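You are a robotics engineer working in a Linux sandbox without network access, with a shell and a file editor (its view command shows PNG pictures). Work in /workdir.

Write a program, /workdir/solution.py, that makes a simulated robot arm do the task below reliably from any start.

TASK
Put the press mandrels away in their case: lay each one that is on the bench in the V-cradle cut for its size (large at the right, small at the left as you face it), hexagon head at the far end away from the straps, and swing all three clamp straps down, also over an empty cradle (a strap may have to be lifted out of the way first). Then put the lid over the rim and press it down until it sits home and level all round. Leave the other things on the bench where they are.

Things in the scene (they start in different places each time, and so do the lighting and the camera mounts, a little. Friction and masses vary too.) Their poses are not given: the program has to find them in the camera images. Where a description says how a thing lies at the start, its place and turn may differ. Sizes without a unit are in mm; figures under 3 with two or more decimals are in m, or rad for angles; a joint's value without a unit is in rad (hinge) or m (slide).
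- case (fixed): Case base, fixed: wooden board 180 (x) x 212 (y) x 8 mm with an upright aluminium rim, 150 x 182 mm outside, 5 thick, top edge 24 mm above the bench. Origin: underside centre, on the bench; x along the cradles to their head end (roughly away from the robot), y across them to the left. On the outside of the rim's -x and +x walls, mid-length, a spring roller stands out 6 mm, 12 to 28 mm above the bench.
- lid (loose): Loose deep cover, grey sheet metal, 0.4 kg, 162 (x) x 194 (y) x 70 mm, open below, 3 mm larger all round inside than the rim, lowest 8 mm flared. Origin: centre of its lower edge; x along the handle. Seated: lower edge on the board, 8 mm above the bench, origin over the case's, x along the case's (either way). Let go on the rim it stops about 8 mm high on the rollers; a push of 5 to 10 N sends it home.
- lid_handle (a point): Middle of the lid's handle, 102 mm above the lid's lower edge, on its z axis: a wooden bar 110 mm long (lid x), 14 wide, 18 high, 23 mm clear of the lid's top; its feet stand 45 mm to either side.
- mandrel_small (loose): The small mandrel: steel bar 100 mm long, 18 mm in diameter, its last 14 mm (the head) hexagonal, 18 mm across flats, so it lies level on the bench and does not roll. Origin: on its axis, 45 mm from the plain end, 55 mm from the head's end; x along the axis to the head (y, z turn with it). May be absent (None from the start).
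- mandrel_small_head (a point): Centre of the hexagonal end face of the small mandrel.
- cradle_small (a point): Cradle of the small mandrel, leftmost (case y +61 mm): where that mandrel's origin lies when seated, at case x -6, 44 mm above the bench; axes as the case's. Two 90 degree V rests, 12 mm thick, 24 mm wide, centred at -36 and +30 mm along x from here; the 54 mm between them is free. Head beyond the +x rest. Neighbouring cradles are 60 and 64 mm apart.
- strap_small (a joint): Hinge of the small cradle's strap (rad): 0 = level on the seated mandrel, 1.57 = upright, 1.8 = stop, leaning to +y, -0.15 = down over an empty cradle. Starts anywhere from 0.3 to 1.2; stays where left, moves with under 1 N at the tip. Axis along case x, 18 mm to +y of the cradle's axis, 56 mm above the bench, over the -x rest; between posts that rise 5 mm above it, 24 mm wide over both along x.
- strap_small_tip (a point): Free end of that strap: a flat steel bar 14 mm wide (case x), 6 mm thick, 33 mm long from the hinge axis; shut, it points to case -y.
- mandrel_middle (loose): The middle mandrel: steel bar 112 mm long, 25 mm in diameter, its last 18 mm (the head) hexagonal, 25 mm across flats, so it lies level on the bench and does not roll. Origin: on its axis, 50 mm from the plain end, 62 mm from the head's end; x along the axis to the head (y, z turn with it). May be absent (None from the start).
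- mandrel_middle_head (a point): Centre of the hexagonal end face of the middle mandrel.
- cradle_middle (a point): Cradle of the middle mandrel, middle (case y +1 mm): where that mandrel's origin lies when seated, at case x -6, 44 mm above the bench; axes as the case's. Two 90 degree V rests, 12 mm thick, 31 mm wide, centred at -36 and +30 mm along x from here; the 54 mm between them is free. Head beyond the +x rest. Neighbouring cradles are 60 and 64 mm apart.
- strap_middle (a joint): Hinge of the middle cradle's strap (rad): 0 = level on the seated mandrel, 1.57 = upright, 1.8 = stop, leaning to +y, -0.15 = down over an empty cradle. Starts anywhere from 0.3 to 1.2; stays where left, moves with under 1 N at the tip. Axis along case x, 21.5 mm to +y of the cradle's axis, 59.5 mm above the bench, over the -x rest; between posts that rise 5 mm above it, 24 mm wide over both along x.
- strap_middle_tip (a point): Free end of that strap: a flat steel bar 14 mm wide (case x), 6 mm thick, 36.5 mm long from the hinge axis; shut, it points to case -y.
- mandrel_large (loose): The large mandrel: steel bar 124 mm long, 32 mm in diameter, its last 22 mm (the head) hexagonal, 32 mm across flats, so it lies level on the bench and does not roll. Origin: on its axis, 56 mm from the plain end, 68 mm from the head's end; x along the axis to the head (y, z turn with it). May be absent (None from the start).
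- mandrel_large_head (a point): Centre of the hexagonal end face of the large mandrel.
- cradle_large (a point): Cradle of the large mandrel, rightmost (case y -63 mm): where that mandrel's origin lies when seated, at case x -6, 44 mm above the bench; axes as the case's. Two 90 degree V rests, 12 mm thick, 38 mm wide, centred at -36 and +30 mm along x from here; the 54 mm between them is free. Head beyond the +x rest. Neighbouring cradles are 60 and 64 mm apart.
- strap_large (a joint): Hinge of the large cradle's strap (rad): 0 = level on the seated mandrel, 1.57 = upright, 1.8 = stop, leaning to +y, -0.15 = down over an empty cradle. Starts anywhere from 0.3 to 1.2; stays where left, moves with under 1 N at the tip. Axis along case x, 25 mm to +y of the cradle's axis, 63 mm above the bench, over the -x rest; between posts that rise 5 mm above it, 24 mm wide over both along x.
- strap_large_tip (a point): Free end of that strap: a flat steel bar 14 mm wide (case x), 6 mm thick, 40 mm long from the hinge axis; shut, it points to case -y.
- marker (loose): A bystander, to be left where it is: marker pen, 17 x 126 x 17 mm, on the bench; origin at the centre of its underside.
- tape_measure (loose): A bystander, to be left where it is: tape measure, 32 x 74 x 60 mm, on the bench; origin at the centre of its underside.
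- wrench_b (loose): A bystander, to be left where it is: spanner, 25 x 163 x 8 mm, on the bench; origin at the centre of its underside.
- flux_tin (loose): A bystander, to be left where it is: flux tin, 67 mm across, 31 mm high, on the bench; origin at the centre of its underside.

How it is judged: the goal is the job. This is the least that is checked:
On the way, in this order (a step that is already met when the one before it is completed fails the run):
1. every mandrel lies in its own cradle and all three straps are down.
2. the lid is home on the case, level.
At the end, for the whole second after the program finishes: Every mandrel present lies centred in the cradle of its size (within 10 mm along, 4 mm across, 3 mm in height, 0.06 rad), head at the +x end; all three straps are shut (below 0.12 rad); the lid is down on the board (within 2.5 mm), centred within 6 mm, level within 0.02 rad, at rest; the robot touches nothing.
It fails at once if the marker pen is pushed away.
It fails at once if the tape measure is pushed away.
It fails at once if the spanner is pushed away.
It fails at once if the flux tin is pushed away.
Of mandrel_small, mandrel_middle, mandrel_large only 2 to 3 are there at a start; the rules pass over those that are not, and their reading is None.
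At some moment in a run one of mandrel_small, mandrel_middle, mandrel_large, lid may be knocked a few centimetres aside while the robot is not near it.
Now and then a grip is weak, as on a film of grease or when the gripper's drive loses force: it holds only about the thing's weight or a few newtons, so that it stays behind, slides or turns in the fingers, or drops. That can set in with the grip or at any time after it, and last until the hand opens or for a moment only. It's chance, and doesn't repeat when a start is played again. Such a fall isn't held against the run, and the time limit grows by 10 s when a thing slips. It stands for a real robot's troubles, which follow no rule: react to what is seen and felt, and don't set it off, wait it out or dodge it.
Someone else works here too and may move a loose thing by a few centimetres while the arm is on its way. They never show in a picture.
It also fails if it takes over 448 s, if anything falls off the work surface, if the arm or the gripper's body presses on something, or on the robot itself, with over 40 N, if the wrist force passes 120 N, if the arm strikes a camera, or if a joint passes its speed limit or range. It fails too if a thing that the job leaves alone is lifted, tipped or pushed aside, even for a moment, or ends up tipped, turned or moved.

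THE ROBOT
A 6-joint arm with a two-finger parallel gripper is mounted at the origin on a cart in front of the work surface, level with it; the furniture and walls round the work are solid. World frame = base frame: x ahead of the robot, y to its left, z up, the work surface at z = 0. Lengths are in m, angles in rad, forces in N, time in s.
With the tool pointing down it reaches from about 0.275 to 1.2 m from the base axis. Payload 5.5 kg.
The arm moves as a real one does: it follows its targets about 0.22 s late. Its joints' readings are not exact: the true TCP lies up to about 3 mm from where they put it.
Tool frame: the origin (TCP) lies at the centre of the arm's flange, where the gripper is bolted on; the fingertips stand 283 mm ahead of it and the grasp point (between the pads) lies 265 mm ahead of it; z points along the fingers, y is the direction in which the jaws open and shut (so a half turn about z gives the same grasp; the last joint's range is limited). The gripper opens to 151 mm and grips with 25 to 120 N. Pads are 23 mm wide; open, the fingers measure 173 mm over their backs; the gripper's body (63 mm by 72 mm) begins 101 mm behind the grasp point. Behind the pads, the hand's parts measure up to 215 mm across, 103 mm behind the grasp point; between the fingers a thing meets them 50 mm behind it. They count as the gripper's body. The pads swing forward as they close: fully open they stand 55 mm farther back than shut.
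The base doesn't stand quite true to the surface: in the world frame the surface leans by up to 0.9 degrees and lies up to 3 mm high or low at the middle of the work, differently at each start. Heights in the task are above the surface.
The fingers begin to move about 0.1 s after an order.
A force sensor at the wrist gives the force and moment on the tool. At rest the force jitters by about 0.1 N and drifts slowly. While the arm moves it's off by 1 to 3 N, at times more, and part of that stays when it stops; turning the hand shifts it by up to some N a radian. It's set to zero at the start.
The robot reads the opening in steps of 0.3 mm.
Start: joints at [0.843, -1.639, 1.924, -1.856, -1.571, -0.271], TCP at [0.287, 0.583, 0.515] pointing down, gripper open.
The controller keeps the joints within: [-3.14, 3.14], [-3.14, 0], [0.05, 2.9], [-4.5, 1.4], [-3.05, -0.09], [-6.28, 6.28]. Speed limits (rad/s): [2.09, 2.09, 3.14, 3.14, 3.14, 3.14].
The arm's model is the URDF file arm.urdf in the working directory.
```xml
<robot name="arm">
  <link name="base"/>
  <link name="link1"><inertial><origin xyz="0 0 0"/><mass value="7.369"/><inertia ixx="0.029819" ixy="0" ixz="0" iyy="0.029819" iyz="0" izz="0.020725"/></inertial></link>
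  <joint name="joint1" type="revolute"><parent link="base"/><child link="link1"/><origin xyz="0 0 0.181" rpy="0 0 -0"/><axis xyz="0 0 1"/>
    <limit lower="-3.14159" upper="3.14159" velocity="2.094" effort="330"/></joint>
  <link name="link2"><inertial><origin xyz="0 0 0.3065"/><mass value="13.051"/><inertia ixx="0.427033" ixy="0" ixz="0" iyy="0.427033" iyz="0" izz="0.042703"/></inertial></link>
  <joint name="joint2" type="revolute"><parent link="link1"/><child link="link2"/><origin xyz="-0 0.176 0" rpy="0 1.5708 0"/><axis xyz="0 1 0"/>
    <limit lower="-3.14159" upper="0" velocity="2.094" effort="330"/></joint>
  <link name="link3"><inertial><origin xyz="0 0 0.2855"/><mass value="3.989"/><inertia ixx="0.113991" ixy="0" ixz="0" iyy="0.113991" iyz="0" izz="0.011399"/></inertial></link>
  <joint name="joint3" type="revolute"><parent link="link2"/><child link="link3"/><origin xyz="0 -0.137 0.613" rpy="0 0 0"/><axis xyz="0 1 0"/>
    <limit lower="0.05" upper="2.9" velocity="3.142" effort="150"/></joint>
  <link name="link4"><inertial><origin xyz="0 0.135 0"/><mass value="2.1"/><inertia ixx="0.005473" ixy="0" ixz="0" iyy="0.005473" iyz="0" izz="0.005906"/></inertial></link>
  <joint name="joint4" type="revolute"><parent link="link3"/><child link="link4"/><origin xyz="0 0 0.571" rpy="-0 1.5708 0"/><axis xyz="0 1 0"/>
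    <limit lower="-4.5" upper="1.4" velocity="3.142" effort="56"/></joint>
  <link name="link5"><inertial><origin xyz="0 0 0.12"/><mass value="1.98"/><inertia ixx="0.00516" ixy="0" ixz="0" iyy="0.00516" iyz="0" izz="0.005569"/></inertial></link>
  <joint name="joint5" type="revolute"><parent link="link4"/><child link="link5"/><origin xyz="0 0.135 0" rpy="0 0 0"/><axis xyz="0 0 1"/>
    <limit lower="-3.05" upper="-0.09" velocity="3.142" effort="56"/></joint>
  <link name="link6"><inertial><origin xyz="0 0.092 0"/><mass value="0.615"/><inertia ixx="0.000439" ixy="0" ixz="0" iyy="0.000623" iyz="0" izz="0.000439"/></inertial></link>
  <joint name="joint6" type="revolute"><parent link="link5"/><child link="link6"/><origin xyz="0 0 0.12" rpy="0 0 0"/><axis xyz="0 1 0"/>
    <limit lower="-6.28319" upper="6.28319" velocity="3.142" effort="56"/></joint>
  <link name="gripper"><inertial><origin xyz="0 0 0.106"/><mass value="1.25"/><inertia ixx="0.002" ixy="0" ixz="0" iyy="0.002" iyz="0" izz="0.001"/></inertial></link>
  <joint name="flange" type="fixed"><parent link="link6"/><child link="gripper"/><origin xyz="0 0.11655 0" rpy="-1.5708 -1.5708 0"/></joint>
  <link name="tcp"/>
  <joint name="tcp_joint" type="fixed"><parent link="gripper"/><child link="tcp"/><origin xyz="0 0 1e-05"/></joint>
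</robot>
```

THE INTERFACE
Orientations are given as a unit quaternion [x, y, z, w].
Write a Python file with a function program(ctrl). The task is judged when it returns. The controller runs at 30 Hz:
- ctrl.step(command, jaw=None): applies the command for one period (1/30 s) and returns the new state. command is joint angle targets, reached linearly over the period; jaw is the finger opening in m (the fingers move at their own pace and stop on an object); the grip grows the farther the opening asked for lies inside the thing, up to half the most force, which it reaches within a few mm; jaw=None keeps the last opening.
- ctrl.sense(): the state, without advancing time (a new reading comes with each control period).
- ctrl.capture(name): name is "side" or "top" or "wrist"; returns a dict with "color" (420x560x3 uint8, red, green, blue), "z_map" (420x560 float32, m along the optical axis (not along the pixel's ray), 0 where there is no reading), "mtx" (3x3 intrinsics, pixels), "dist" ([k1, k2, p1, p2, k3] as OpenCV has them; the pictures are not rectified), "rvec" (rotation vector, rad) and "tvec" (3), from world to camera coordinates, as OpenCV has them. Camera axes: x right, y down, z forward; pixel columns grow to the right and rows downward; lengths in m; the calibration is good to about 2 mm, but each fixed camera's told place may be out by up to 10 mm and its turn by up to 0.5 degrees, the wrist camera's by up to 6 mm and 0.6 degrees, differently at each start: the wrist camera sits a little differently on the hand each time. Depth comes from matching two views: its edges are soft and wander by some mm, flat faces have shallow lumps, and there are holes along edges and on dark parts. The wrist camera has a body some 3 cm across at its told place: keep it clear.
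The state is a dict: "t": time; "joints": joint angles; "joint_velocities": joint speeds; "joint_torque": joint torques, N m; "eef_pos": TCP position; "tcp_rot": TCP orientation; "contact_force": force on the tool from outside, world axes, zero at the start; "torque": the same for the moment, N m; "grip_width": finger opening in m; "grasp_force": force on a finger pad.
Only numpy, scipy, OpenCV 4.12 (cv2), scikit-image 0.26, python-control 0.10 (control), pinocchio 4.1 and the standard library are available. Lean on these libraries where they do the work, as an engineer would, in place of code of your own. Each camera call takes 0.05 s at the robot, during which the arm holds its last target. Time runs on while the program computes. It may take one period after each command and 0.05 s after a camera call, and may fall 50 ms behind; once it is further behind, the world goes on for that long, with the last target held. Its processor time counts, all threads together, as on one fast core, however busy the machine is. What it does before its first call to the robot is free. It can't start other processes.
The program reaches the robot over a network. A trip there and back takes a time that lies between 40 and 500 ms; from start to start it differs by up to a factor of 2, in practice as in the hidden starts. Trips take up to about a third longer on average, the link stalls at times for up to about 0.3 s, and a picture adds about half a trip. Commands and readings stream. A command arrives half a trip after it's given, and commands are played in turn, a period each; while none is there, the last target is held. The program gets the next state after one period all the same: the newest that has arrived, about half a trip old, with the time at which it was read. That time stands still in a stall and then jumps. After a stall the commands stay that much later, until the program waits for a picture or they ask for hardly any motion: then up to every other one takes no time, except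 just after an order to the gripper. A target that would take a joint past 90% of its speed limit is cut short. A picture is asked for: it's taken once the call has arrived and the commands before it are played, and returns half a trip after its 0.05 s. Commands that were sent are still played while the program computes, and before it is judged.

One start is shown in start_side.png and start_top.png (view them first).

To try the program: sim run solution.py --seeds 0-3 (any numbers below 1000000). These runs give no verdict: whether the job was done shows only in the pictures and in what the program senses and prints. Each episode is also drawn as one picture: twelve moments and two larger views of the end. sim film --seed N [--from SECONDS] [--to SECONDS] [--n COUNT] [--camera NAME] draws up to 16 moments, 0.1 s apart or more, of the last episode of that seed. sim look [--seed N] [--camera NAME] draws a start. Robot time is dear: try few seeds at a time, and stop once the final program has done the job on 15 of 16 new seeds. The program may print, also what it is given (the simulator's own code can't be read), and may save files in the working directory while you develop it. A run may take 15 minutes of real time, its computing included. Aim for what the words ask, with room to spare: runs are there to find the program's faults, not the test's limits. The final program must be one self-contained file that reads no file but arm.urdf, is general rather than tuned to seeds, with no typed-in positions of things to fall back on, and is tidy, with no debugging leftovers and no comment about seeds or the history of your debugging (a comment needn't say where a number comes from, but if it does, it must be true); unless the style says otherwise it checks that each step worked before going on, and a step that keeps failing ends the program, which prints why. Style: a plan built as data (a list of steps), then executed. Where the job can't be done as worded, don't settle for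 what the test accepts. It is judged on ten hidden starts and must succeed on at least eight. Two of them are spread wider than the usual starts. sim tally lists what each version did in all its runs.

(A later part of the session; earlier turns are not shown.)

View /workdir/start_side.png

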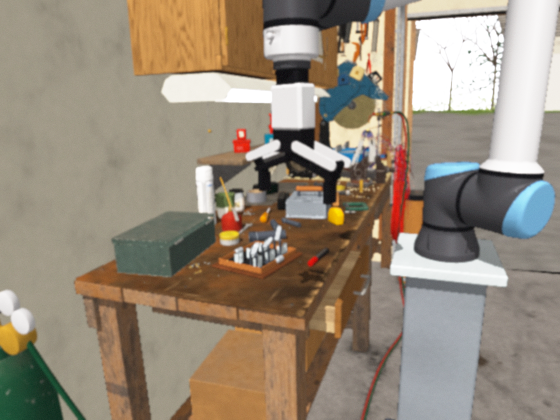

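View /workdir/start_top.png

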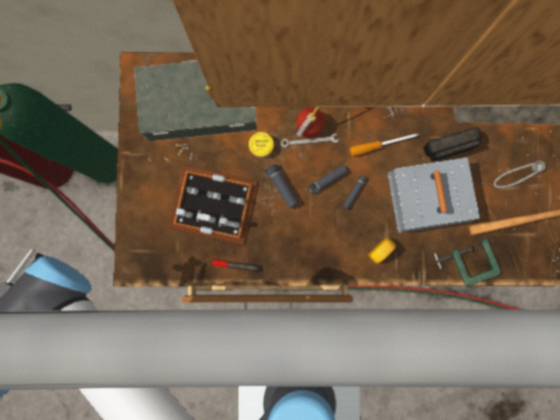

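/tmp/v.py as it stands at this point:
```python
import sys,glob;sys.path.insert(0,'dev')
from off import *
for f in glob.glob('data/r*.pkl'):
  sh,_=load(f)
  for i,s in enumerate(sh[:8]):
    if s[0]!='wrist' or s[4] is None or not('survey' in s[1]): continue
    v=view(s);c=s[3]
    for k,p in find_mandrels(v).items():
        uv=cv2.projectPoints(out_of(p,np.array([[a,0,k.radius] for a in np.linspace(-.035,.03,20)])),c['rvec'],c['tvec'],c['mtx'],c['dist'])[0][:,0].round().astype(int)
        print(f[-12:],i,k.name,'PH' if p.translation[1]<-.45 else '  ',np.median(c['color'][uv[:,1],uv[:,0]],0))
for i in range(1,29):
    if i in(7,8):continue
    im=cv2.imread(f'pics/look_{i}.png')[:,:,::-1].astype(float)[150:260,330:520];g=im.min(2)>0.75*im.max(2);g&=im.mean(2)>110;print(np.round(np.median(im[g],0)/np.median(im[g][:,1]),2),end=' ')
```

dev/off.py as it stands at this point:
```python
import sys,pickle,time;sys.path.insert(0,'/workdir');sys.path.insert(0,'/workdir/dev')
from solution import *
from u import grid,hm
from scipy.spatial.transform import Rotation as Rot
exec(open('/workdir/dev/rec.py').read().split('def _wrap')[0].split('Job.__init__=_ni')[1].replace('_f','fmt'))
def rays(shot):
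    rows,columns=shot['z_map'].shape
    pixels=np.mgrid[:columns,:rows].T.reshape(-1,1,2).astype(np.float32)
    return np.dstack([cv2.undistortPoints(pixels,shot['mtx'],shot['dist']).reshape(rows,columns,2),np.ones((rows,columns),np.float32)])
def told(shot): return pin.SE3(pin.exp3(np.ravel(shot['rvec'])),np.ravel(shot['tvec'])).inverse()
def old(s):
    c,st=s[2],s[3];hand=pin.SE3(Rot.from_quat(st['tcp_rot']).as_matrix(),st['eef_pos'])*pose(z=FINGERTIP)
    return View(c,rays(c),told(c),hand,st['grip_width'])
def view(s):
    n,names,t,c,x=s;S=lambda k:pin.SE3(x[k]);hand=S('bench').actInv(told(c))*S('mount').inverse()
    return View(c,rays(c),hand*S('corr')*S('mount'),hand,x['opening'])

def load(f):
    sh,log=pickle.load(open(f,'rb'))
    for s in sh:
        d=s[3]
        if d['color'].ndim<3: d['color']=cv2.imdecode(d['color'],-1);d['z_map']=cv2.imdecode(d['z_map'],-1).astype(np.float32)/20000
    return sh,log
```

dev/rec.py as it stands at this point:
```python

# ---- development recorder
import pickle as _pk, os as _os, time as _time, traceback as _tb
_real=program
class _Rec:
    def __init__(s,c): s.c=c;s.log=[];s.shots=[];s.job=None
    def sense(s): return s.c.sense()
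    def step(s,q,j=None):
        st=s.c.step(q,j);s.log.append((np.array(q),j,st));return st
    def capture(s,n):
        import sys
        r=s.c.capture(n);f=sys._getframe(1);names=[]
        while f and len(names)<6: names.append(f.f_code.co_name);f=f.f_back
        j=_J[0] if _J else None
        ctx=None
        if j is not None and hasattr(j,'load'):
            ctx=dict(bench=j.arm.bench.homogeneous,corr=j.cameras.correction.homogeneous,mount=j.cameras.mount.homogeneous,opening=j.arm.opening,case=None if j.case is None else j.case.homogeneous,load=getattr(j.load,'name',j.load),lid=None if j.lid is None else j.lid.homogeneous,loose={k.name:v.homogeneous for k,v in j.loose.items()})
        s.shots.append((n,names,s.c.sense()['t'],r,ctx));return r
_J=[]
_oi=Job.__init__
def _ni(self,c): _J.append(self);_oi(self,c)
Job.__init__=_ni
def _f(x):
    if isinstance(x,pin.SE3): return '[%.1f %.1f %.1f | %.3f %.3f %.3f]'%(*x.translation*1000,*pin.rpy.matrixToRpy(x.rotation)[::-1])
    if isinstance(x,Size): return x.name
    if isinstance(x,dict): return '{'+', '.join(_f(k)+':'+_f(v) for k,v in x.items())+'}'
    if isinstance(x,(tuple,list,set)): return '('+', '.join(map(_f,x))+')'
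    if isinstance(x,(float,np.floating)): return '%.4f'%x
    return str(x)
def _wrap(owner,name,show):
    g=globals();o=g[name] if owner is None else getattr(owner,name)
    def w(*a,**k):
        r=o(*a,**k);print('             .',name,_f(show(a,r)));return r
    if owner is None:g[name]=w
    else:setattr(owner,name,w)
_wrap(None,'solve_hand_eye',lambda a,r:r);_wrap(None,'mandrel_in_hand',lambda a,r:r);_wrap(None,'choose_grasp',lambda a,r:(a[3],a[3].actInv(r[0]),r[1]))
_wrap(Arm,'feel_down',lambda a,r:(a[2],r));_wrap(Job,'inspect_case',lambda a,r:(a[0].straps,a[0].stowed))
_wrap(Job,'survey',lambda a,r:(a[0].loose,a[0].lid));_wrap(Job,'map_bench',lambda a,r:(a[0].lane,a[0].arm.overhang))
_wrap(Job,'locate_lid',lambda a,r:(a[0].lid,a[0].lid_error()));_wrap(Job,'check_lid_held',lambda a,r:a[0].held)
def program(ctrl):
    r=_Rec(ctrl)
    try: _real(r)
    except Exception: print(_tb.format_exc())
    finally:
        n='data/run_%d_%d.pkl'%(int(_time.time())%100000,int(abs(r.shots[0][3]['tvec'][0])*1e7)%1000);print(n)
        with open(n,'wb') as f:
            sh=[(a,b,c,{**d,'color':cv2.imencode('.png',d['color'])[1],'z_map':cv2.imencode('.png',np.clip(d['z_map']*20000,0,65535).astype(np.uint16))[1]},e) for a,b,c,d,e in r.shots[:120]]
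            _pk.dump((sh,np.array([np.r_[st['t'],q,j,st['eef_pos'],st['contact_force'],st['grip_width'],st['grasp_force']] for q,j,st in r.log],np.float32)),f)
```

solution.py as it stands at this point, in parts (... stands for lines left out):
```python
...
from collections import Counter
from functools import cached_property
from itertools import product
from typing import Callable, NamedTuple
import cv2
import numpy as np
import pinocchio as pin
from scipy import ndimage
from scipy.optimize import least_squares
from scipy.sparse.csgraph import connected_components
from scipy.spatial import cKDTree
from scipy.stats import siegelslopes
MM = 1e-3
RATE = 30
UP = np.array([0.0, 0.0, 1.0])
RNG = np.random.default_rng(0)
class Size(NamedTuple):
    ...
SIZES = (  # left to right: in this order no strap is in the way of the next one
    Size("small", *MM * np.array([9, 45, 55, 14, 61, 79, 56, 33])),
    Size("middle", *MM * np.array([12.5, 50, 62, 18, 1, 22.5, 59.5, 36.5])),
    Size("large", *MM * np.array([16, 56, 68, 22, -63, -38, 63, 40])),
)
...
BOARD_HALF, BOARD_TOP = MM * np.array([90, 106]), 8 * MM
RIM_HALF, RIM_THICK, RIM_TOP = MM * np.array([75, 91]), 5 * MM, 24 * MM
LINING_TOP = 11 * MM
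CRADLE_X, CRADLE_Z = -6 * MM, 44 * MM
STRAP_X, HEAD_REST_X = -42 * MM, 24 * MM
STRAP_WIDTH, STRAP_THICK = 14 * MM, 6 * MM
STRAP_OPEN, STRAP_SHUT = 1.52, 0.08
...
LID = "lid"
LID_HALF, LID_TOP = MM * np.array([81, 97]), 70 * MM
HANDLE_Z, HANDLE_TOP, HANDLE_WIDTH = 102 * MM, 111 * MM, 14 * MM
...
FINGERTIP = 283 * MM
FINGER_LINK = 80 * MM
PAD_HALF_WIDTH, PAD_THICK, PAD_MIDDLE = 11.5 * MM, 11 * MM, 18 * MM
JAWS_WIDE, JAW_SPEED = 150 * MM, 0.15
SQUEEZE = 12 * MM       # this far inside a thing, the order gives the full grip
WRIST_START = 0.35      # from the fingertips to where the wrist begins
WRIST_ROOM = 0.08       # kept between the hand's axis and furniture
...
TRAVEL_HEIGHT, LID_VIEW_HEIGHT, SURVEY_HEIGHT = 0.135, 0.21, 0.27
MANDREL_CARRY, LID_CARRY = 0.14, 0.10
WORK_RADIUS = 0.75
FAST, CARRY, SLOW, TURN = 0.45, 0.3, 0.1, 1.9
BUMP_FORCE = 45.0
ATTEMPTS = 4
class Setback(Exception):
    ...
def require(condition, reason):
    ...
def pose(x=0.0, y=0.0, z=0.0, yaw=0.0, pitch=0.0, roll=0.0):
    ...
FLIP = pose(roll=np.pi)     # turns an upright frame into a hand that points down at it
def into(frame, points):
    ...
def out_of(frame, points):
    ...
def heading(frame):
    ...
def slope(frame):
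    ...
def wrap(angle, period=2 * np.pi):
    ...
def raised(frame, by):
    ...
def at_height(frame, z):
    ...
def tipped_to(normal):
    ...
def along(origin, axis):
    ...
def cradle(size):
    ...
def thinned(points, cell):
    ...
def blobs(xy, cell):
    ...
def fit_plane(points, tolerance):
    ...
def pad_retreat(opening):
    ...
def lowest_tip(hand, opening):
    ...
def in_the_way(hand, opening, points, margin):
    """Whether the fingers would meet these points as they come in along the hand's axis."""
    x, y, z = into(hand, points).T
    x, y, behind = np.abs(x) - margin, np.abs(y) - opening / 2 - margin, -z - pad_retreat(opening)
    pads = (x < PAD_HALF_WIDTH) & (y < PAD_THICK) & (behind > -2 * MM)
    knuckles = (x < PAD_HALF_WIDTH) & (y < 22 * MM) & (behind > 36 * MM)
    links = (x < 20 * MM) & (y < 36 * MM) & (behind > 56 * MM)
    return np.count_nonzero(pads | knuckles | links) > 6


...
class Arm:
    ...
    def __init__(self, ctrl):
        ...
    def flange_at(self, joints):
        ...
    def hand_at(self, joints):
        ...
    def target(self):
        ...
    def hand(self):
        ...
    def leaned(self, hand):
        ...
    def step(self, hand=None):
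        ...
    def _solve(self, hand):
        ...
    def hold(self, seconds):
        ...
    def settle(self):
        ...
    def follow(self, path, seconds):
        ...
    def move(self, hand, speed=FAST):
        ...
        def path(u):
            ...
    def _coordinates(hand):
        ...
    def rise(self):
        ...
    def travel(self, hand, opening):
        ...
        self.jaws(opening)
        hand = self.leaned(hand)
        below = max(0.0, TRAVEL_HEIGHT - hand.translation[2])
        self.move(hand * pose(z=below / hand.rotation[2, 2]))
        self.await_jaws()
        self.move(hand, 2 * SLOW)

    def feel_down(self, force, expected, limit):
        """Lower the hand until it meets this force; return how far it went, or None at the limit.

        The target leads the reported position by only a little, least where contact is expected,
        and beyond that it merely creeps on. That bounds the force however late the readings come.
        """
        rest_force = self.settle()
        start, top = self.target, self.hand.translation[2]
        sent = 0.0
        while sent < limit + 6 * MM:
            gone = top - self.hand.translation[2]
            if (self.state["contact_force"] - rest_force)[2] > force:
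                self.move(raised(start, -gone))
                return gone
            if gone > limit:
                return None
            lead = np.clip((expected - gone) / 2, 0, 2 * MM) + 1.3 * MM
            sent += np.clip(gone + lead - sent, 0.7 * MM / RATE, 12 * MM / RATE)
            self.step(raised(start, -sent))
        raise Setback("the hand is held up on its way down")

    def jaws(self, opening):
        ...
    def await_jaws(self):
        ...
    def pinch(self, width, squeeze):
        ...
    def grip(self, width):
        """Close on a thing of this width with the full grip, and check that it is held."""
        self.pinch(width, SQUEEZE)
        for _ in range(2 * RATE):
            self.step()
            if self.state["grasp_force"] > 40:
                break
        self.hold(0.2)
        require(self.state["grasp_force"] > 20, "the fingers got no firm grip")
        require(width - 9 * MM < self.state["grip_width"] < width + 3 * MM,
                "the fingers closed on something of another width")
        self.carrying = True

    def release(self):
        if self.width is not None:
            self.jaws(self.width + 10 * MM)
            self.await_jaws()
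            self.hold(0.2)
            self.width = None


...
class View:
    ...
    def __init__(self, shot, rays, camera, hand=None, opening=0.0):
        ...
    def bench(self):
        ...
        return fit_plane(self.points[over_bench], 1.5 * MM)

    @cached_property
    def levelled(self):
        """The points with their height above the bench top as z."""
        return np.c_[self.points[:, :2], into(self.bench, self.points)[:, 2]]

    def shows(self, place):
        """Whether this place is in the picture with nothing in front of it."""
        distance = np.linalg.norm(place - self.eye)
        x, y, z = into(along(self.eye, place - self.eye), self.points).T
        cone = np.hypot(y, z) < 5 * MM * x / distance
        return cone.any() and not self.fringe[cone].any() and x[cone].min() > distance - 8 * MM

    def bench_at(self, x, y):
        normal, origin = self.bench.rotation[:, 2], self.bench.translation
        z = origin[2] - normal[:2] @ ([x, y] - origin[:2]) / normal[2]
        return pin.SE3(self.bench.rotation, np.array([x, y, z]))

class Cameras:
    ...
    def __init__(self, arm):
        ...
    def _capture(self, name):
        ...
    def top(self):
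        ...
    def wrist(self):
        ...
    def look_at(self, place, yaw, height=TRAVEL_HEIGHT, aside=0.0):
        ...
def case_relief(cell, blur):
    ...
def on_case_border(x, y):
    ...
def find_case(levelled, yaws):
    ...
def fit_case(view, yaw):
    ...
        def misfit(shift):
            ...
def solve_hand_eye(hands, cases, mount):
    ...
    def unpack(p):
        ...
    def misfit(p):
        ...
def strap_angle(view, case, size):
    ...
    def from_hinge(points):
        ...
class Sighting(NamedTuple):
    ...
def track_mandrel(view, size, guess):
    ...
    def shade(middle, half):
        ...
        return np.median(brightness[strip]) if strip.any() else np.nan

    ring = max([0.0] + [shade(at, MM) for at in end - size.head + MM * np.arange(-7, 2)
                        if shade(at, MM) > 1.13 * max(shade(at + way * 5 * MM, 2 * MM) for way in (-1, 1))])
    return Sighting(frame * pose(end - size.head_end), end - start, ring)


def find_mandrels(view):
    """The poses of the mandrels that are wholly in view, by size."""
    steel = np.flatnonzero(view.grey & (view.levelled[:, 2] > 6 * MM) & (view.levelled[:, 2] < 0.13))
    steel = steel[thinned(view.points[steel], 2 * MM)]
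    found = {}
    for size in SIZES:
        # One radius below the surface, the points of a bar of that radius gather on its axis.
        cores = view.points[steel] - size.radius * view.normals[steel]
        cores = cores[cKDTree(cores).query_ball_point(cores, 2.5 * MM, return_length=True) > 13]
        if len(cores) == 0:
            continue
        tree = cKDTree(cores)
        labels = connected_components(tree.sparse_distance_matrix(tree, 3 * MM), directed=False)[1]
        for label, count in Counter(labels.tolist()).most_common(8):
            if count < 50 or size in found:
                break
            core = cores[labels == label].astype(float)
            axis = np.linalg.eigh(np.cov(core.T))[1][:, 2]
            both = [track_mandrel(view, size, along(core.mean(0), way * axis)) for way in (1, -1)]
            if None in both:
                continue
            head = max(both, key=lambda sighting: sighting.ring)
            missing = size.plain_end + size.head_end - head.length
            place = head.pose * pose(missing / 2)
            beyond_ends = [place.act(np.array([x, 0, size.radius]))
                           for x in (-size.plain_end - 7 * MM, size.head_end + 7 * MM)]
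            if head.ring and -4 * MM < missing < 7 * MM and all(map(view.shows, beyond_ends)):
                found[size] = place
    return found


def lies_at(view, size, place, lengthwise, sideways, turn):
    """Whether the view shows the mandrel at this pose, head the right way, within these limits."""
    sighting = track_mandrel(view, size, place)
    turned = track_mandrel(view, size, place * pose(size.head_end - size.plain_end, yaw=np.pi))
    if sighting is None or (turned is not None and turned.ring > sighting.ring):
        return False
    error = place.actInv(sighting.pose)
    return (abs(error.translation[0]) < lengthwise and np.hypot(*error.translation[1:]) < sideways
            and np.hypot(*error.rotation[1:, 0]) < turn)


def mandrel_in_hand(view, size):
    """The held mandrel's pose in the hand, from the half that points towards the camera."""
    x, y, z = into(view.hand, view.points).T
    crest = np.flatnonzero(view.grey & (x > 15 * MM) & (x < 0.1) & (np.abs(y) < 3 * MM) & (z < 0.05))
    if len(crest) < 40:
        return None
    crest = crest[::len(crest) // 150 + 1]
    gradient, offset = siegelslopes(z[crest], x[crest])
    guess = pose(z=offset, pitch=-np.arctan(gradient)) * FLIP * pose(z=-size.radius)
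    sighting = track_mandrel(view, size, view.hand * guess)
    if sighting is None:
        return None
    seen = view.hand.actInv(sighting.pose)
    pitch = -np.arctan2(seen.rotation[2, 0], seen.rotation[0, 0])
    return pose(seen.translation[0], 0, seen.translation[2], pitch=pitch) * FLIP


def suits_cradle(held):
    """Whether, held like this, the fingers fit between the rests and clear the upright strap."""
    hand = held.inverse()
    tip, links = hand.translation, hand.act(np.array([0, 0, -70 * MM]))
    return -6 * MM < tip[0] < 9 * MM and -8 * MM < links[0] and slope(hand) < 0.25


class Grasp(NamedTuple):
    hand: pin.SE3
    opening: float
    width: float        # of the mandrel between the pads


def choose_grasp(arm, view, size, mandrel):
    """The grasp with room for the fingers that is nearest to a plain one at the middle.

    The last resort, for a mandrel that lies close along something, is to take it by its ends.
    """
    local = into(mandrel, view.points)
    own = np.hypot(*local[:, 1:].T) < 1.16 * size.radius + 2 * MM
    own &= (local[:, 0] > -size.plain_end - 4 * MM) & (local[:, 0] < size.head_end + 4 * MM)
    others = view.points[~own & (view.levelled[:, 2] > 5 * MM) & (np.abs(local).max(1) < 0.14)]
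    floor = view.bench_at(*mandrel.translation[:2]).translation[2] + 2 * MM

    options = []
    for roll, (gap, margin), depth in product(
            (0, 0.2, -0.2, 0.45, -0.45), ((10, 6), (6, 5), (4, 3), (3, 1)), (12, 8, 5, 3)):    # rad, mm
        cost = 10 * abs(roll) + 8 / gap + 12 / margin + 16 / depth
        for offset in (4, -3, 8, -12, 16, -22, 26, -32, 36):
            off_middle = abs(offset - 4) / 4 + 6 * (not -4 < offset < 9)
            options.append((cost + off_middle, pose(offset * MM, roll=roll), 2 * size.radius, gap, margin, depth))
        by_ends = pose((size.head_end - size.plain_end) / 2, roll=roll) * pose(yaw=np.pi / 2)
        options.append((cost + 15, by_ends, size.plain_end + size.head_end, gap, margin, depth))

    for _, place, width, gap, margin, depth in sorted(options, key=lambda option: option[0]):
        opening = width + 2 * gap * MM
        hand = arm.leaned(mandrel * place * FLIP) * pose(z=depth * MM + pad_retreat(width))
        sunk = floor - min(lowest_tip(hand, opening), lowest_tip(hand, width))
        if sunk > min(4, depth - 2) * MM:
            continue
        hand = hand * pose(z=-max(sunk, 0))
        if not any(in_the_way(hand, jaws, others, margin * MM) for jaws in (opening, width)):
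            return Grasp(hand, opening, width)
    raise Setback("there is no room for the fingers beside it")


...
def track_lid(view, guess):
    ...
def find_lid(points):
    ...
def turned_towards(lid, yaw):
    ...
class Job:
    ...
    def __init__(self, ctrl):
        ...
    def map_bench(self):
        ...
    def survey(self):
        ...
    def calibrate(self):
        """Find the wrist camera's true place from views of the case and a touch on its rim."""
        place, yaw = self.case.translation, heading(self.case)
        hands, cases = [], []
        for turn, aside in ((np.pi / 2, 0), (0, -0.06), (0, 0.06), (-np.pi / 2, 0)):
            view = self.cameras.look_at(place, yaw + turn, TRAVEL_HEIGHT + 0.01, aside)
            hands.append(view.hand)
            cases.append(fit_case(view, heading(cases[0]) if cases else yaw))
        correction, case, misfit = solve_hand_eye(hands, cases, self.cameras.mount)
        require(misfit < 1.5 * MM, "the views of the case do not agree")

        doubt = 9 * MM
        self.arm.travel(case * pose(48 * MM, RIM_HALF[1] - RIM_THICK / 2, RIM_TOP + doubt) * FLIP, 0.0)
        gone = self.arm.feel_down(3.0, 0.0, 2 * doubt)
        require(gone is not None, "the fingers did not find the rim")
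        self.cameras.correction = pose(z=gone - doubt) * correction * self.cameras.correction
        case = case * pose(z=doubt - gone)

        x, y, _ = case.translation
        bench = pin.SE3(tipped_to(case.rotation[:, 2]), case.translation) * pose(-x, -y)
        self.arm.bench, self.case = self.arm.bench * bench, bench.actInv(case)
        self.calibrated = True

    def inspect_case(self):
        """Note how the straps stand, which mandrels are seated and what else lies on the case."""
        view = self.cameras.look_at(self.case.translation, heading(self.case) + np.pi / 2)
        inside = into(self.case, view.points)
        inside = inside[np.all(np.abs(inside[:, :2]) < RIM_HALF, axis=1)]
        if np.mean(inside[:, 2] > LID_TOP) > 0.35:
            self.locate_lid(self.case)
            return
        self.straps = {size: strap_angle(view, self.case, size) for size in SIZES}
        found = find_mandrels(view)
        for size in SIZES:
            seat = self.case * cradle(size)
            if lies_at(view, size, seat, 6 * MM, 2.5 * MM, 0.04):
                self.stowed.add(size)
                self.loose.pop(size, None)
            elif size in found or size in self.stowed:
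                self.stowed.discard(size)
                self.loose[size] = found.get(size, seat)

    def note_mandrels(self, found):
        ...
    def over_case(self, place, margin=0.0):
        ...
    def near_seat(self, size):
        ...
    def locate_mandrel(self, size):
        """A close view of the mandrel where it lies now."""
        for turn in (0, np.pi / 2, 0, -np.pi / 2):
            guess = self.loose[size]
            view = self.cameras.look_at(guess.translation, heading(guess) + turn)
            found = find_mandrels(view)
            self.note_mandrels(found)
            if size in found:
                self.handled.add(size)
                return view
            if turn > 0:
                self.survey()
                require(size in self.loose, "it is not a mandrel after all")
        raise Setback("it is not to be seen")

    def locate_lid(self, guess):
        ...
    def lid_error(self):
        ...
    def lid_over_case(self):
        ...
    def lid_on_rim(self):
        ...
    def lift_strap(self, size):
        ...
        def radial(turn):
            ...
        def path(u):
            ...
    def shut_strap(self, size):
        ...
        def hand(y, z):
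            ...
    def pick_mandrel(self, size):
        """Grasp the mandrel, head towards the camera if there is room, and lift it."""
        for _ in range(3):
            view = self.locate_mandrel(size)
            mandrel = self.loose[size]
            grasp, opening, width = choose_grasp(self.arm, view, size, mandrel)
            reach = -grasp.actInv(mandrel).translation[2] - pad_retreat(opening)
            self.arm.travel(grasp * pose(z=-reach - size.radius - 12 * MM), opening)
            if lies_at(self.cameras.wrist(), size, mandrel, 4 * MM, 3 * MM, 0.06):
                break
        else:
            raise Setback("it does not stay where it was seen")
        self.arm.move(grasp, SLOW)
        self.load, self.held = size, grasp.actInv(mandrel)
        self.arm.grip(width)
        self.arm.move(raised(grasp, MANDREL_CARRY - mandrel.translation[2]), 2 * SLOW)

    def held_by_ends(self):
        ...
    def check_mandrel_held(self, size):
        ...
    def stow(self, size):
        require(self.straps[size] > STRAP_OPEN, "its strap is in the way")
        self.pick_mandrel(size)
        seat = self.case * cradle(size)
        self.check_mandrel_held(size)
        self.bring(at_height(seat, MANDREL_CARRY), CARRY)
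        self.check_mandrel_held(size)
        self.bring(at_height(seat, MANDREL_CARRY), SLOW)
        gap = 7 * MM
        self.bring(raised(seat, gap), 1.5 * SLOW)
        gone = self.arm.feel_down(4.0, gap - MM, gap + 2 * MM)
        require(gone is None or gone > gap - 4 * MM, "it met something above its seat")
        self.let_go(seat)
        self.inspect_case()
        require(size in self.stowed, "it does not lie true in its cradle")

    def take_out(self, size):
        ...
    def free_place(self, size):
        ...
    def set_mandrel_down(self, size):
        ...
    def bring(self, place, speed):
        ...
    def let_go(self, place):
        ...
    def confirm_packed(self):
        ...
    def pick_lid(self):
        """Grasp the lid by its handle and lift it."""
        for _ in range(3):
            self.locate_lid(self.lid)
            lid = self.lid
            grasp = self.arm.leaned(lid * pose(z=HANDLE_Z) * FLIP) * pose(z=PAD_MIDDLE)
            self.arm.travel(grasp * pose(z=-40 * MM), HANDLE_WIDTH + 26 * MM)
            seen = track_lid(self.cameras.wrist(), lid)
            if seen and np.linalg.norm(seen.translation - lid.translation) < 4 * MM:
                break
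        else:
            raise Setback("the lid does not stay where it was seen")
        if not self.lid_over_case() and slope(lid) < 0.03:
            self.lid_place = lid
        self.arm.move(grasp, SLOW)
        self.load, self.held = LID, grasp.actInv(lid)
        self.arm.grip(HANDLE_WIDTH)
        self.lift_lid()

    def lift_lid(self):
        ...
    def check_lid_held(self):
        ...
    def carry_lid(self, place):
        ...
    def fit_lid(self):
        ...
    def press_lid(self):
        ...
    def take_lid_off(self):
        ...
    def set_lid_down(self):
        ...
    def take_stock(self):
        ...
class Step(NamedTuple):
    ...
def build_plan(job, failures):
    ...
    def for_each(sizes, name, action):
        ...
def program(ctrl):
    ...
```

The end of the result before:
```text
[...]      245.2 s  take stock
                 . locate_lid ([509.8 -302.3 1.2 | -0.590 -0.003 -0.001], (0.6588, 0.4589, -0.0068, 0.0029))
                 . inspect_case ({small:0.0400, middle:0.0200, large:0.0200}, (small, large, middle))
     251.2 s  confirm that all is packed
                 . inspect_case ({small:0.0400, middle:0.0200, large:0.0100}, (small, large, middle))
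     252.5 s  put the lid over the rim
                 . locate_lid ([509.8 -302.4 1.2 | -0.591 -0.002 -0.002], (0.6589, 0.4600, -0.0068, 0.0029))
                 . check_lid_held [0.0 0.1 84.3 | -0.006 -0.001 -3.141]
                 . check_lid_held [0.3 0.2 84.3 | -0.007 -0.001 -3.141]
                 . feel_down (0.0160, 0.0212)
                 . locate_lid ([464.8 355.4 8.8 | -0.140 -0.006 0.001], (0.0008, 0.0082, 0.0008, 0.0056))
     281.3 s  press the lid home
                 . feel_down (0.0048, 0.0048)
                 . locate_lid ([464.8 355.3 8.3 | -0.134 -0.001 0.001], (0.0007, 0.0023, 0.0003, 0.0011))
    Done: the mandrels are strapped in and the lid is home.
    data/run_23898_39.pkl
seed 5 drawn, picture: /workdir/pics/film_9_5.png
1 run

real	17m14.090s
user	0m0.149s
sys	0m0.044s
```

```bash
cd /workdir; cat > /tmp/v.py <<'E'
import sys,glob;sys.path.insert(0,'dev')
from off import *
sh,L=load('data/run_23898_39.pkl')
k=(L[:,0]>241)&(L[:,0]<246);print(np.round(L[k][::4][:,[0,7,10,11,12,13,14,15]],4))
sh,L=load('data/run_23428_146.pkl')
ims=[]
for i,s in enumerate(sh):
    if 80<s[2]<190 and 'survey' not in s[1] and (s[2]<118 or s[2]>175):
        v=view(s);print(i,s[2],s[1][3],fmt(find_mandrels(v)));ims.append(s[3]['color'][...,::-1])
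cv2.imwrite('/tmp/a.png',grid(ims[:8],4))
E
python3 /tmp/v.py
```

View /tmp/a.png

```text
[[241.0333   0.04     0.4395   1.1255  -1.2022  -0.9209   0.0731   0.    ]
 [241.175    0.04     0.4222   2.1849  -1.3201  -0.9407   0.0505   0.    ]
 [241.3083   0.04     0.4161   1.3579  -0.7121  -0.2122   0.04     0.    ]
 [241.45     0.04     0.414    1.203   -0.7666  -0.0557   0.04     0.    ]
 [241.5417   0.04     0.4133   1.1245  -0.7293   0.6131   0.04     0.    ]
 [241.7      0.04     0.4087   1.3874  -0.6795   0.0288   0.04     0.    ]
 [241.8417   0.04     0.4052   1.0443  -0.601    0.0922   0.04     0.    ]
 [242.5333   0.04     0.4035   1.1974  -0.9224  -0.065    0.04     0.    ]
 [242.6667   0.04     0.4035   1.0227  -0.8643   0.0263   0.04     0.    ]
 [242.7917   0.04     0.4034   1.23    -0.7189   0.2678   0.04     0.    ]
 [242.9333   0.04     0.4025   1.0045  -0.7646   0.3823   0.04     0.    ]
 [243.0667   0.04     0.3979   1.2387  -0.9435   0.8878   0.04     0.    ]
 [243.1583   0.04     0.392    1.0464  -0.2881   0.2393   0.04     0.    ]
 [243.325    0.04     0.3788   1.7011  -0.762   -0.1901   0.04     0.    ]
 [243.45     0.04     0.3705   1.5722  -0.5514  -0.6001   0.04     0.    ]
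 [243.5833   0.002    0.3658   1.328   -0.6123   0.1387   0.04     0.    ]
 [243.7333   0.002    0.3641   1.1969  -0.5725  -0.1224   0.04     0.    ]
 [243.8667   0.002    0.3637   1.2397  -0.6973  -0.0651   0.0363   0.    ]
 [243.9833   0.002    0.3635   1.3276  -0.5685   0.0398   0.0176   0.    ]
 [244.1333   0.002    0.364    0.0408  -0.199    7.3005   0.011   60.2764]
 [244.2667   0.002    0.364    0.2703   0.046    7.0973   0.011   60.3596]
 [244.3833   0.002    0.3637   1.5192  -1.3449   1.8423   0.0132  18.1104]
 [244.525    0.002    0.3637   1.6629  -1.5109   1.7204   0.0132  17.9036]
 [244.6417   0.002    0.3637   1.667   -1.6267   0.5506   0.0132  17.8135]
 [244.8      0.002    0.3644   1.1719  -1.1315  -1.8517   0.0132  17.0955]
 [244.9333   0.002    0.3684   0.7413  -1.5203  -1.8288   0.0132  15.0335]
 [245.0583   0.002    0.3768   0.4486  -0.8931  -1.7816   0.0129  14.2032]
 [245.1833   0.002    0.3897   1.0734  -0.5378  -1.5788   0.0118  17.5929]
 [245.3083   0.024    0.4058   1.6532  -1.1088  -0.2004   0.0021   0.    ]
 [245.4667   0.024    0.4273   1.7341  -1.1425  -0.8712   0.0021   0.    ]
 [245.6      0.024    0.4428   1.3988  -0.5188   0.8678   0.0021   0.    ]
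 [245.6917   0.024    0.4497   1.2598  -0.9871   0.6136   0.011    0.    ]
 [245.85     0.024    0.4545   1.4216  -0.9402   0.1646   0.0239   0.    ]
 [245.9917   0.024    0.4556   1.1108  -0.6132  -0.1764   0.0239   0.    ]]
20 83.9167 inspect_case {}
21 86.8417 locate_mandrel {}
22 89.7917 locate_mandrel {}
31 111.525 locate_mandrel {}
32 114.375 locate_mandrel {}
56 182.1583 locate_mandrel {small:[551.0 295.4 16.0 | -1.555 -0.023 0.000]}
```

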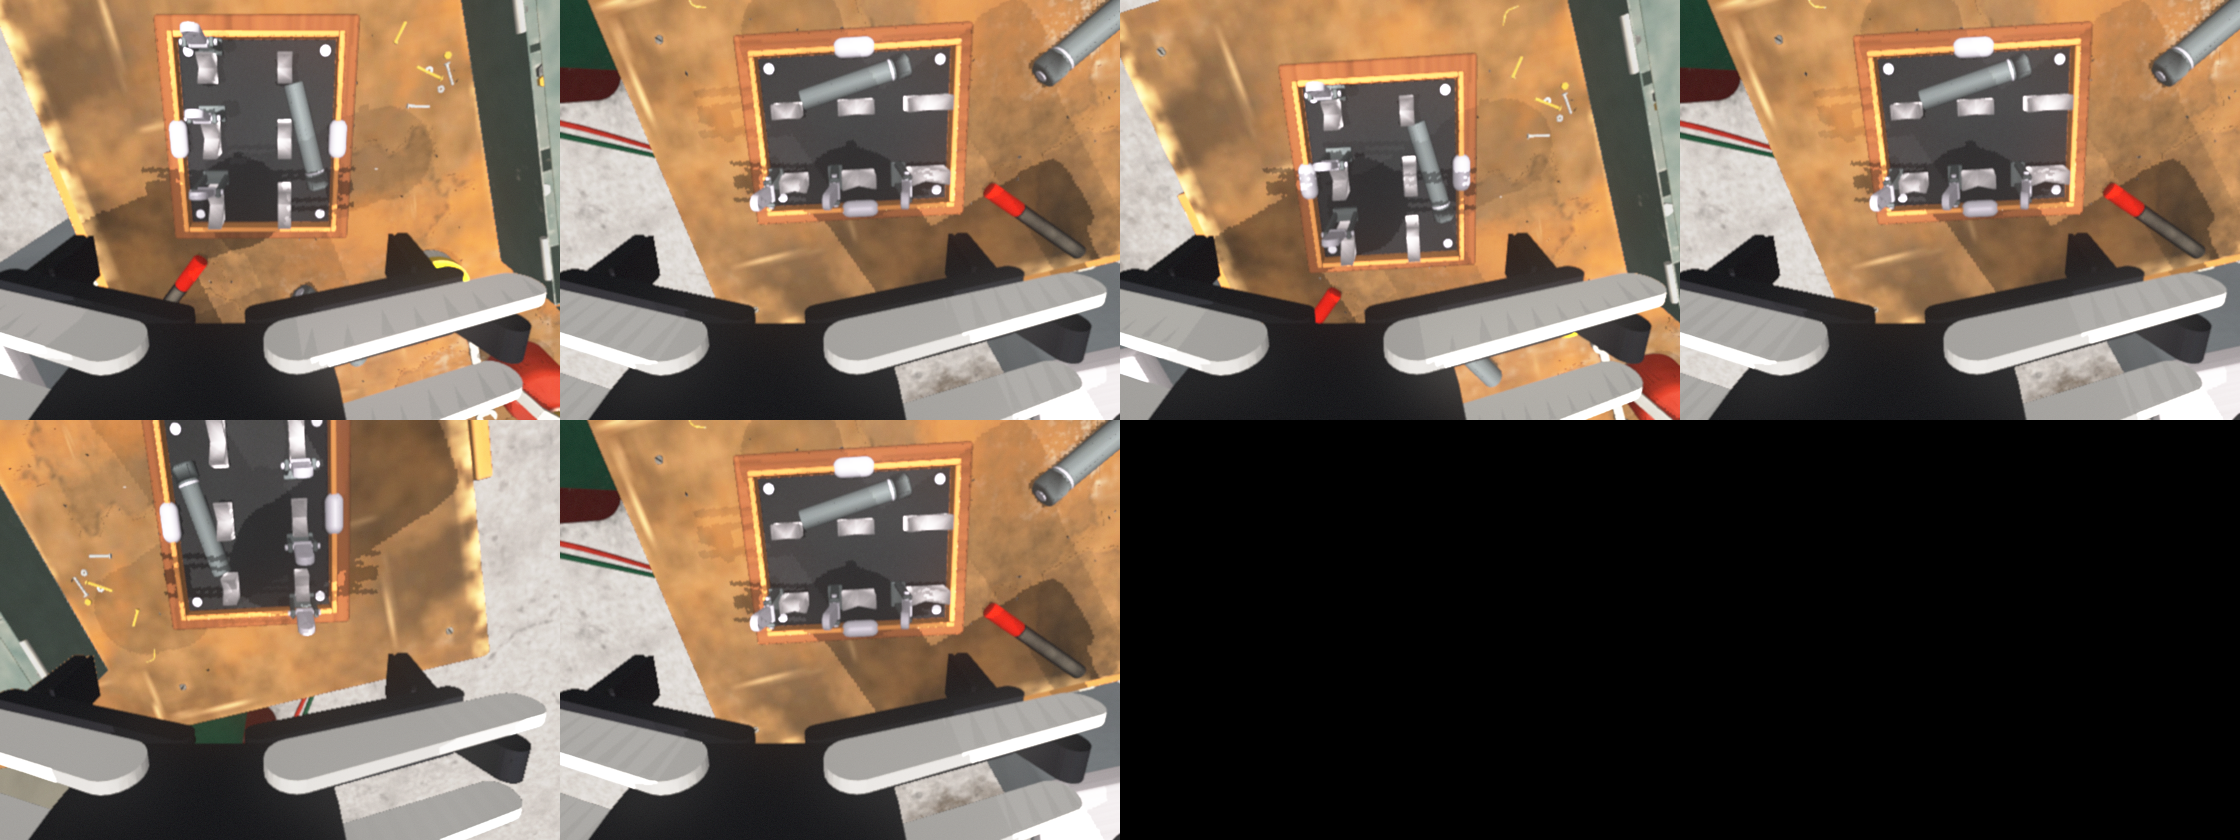

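```bash
cd /workdir; python3 - <<'E'
s=open('solution.py').read()
def rep(a,b):
    global s
    assert s.count(a)==1,a
    s=s.replace(a,b)
rep('''    def shows(self, place):
        """Whether this place is in the picture with nothing in front of it."""
        distance = np.linalg.norm(place - self.eye)
        x, y, z = into(along(self.eye, place - self.eye), self.points).T
        cone = np.hypot(y, z) < 5 * MM * x / distance
        return cone.any() and not self.fringe[cone].any() and x[cone].min() > distance - 8 * MM
''','''    def cover(self, place):
        """How far in front of this place the sight ends; infinite outside the free part of the picture."""
        distance = np.linalg.norm(place - self.eye)
        x, y, z = into(along(self.eye, place - self.eye), self.points).T
        cone = np.hypot(y, z) < 5 * MM * x / distance
        return distance - x[cone].min() if cone.any() and not self.fringe[cone].any() else np.inf
''')
a=s.index("def find_mandrels");b=s.index("def lies_at")
s=s[:a]+'''def find_mandrels(view, expected=()):
    """The poses of the mandrels in view, by size.

    The length tells the size, so both ends must be in plain sight unless that size is expected.
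    """
    height = view.levelled[:, 2]
    steel = np.flatnonzero(view.grey & (height > 6 * MM) & (height < 0.13))
    steel = steel[thinned(view.points[steel], 2 * MM)]
    found, doubtful = {}, {}
    for size in SIZES:
        for guess in bar_guesses(view.points[steel], view.normals[steel], size.radius):
            both = [track_mandrel(view, size, guess * pose(yaw=yaw)) for yaw in (0, np.pi)]
            if None in both:
                continue
            head = max(both, key=lambda sighting: sighting.ring)
            missing = size.plain_end + size.head_end - head.length
            if not head.ring or not -4 * MM < missing < 7 * MM:
                continue
            place = head.pose * pose(missing / 2)
            if all(view.cover(place.act(np.array([x, 0, size.radius]))) < 8 * MM
                   for x in (-size.plain_end - 7 * MM, size.head_end + 7 * MM)):
                found[size] = place
                break
            if size in expected:
                doubtful.setdefault(size, place)
    return doubtful | found


def bar_guesses(points, normals, radius):
    """Frames along the likeliest bars: one radius below a bar's surface its points gather on the axis."""
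    cores = (points - radius * normals).astype(float)
    cores = cores[cKDTree(cores).query_ball_point(cores, 2.5 * MM, return_length=True) > 13]
    if len(cores) == 0:
        return
    tree = cKDTree(cores)
    labels = connected_components(tree.sparse_distance_matrix(tree, 3 * MM), directed=False)[1]
    for label, count in Counter(labels.tolist()).most_common(8):
        if count >= 50:
            core = cores[labels == label]
            yield along(core.mean(0), np.linalg.eigh(np.cov(core.T))[1][:, 2])


'''+s[b:]
a=s.index("def mandrel_in_hand");b=s.index("def suits_cradle")
s=s[:a]+'''def mandrel_in_hand(view, size):
    """The held mandrel's pose in the hand, from the half that points towards the camera."""
    x, y, z = into(view.hand, view.points).T
    reach = np.hypot(x, z + 5 * MM)
    crest = np.flatnonzero(view.grey & (x > 15 * MM) & (np.abs(y) < 3 * MM) & (reach < size.head_end))
    if len(crest) < 40:
        return None
'''+s[s.index("    crest = crest[::len(crest) // 150 + 1]"):b]+s[b:]
rep('''    width: float        # of the mandrel between the pads
''','''    width: float        # of the mandrel between the pads
    tight: bool         # the fingers may touch something on their way in
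''')
rep('''    others = view.points[~own & (view.levelled[:, 2] > 5 * MM) & (np.abs(local).max(1) < 0.14)]
''','''    others = view.points[~own & (view.levelled[:, 2] > 5 * MM) & (np.abs(local).max(1) < 0.14)]
    others = others[thinned(others, MM)]
''')
rep('''    options = []
    for roll, (gap, margin), depth in product(
            (0, 0.2, -0.2, 0.45, -0.45), ((10, 6), (6, 5), (4, 3), (3, 1)), (12, 8, 5, 3)):    # rad, mm
        cost = 10 * abs(roll) + 8 / gap + 12 / margin + 16 / depth
        for offset in (4, -3, 8, -12, 16, -22, 26, -32, 36):
''','''    rolls = (0, 0.2, -0.2, 0.45, -0.45)
    rooms = ((10, 6, 3), (6, 5, 4), (4, 3, 6), (3, 1, 15), (2, -1, 30))     # gap and margin in mm, cost
    options = []
    for roll, (gap, margin, cost), depth in product(rolls, rooms, (12, 7, 3)):
        cost += 10 * abs(roll) + 16 / depth
        for offset in range(-40, 41, 4):
''')
rep("6 * (not -4 < offset < 9)","6 * (not -5 < offset < 9)")
rep("return Grasp(hand, opening, width)","return Grasp(hand, opening, width, margin < 3)")
rep("return np.count_nonzero(pads | knuckles | links) > 6","return np.count_nonzero(pads | knuckles | links) > 5")
rep('''            grasp, opening, width = choose_grasp(self.arm, view, size, mandrel)
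            reach = -grasp.actInv(mandrel).translation[2] - pad_retreat(opening)
            self.arm.travel(grasp * pose(z=-reach - size.radius - 12 * MM), opening)
''','''            grasp, opening, width, tight = choose_grasp(self.arm, view, size, mandrel)
            way_in = size.radius + 12 * MM - grasp.actInv(mandrel).translation[2] - pad_retreat(opening)
            if tight:
                way_in += 15 * MM
            self.arm.travel(grasp * pose(z=-way_in), opening)
''')
rep('''        self.arm.move(grasp, SLOW)
        self.load, self.held = size''','''        if tight:
            gone = self.arm.feel(15.0, way_in, way_in - MM, grasp.rotation[:, 2])
            require(gone is None or gone > way_in - 2 * MM, "the fingers cannot get down beside it")
        else:
            self.arm.move(grasp, SLOW)
        self.load, self.held = size''')
rep('''    def feel_down(self, force, expected, limit):
        """Lower the hand until it meets this force; return how far it went, or None at the limit.
''','''    def feel(self, force, expected, limit, way=-UP):
        """Move the hand until it meets this force; return how far it went, or None at the limit.
''')
rep('''        start, top = self.target, self.hand.translation[2]
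''','''        start, origin = self.target, self.hand.translation
''')
rep('''            gone = top - self.hand.translation[2]
            if (self.state["contact_force"] - rest_force)[2] > force:
                self.move(raised(start, -gone))
''','''            gone = (self.hand.translation - origin) @ way
            if (rest_force - self.state["contact_force"]) @ way > force:
                self.move(pose(*gone * way) * start)
''')
rep("self.step(raised(start, -sent))","self.step(pose(*sent * way) * start)")
rep("the hand is held up on its way down","the hand is held up on its way")
s=s.replace("feel_down(","feel(")
rep('''        self.check_mandrel_held(size)
        self.bring(at_height(seat, MANDREL_CARRY), CARRY)
        self.check_mandrel_held(size)
        self.bring(at_height(seat, MANDREL_CARRY), SLOW)
        gap = 7 * MM
        self.bring(raised(seat, gap), 1.5 * SLOW)
''','''        self.check_mandrel_held(size)
        require(self.arm.grips_firmly(), "the grip has weakened")
        self.bring(at_height(seat, MANDREL_CARRY), CARRY)
        self.bring(raised(seat, 15 * MM), 2 * SLOW)
        self.check_mandrel_held(size)
        gap = 5 * MM
        self.bring(raised(seat, gap), SLOW)
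''')
rep('''        for _ in range(2 * RATE):
            self.step()
            if self.state["grasp_force"] > 40:
                break
        self.hold(0.2)
        require(self.state["grasp_force"] > 20, "the fingers got no firm grip")
''','''        for _ in range(2 * RATE):
            self.step()
            if self.grips_firmly():
                break
        self.hold(0.2)
        require(self.grips_firmly(), "the fingers got no firm grip")
''')
rep('''    def release(self):''','''    def grips_firmly(self):
        return self.state["grasp_force"] > 35

    def release(self):''')
rep('''        found = find_mandrels(view)
        for size in SIZES:
''','''        found = find_mandrels(view, [size for size in self.loose if self.over_case(self.loose[size])])
        for size in SIZES:
''')
rep('''            found = find_mandrels(view)
            self.note_mandrels(found)
''','''            found = find_mandrels(view, [size])
            self.note_mandrels(found)
''')
open('solution.py','w').write(s)
s=open('dev/rec.py').read()
rep("'feel_down'","'feel'");rep("a[3].actInv(r[0]),r[1])","a[3].actInv(r[0]),r[1],r[3])")
open('dev/rec.py','w').write(s)
E
cat > /tmp/v.py <<'E'
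import sys,glob;sys.path.insert(0,'dev')
from off import *
class C:
    def sense(s):return dict(joints=np.array([0.843, -1.639, 1.924, -1.856, -1.571, -0.271]),grip_width=.15)
a=Arm(C());a.overhang=(.624,.154,.52)
sh,L=load('data/run_23428_146.pkl')
for i,s in enumerate(sh):
    if 80<s[2]<190 and 'survey' not in s[1]:
        v=view(s);f=find_mandrels(v,[SIZES[0]]);print(i,fmt(f))
        if SIZES[0] in f:
            t=time.process_time()
            try:g=choose_grasp(a,v,SIZES[0],f[SIZES[0]]);print('    ',fmt(f[SIZES[0]].actInv(g[0])),g[1:],time.process_time()-t)
            except Setback as e:print('    ',e,time.process_time()-t)
E
OMP_NUM_THREADS=1 python3 /tmp/v.py
```

```text
20 {}
21 {small:[550.2 296.1 16.2 | -1.534 -0.014 0.000]}
     there is no room for the fingers beside it 2.204610718
22 {small:[550.4 296.3 16.4 | -1.523 -0.006 0.000]}
     there is no room for the fingers beside it 1.4235526069999995
31 {small:[550.4 296.0 16.1 | -1.531 -0.017 0.000]}
     there is no room for the fingers beside it 1.305630914
32 {small:[550.2 296.8 16.2 | -1.508 -0.006 0.000]}
     there is no room for the fingers beside it 1.1888773369999992
33 {}
34 {small:[550.1 296.1 16.5 | -1.534 -0.010 0.000]}
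     there is no room for the fingers beside it 1.3662679470000008
35 {small:[550.2 296.3 16.6 | -1.526 -0.004 0.000]}
     there is no room for the fingers beside it 1.1306815230000016
43 {small:[550.3 296.1 16.3 | -1.529 -0.013 0.000]}
     there is no room for the fingers beside it 1.5230614220000014
44 {small:[550.2 296.0 16.3 | -1.509 -0.009 0.000]}
     there is no room for the fingers beside it 1.2688391849999974
45 {}
46 {small:[550.2 295.9 16.4 | -1.529 -0.007 0.000]}
     there is no room for the fingers beside it 2.611967591999999
47 {small:[550.4 296.0 16.5 | -1.518 -0.001 0.000]}
     there is no room for the fingers beside it 1.2588287780000016
56 {small:[551.0 295.4 16.0 | -1.555 -0.023 0.000]}
     there is no room for the fingers beside it 1.324210751999999
```

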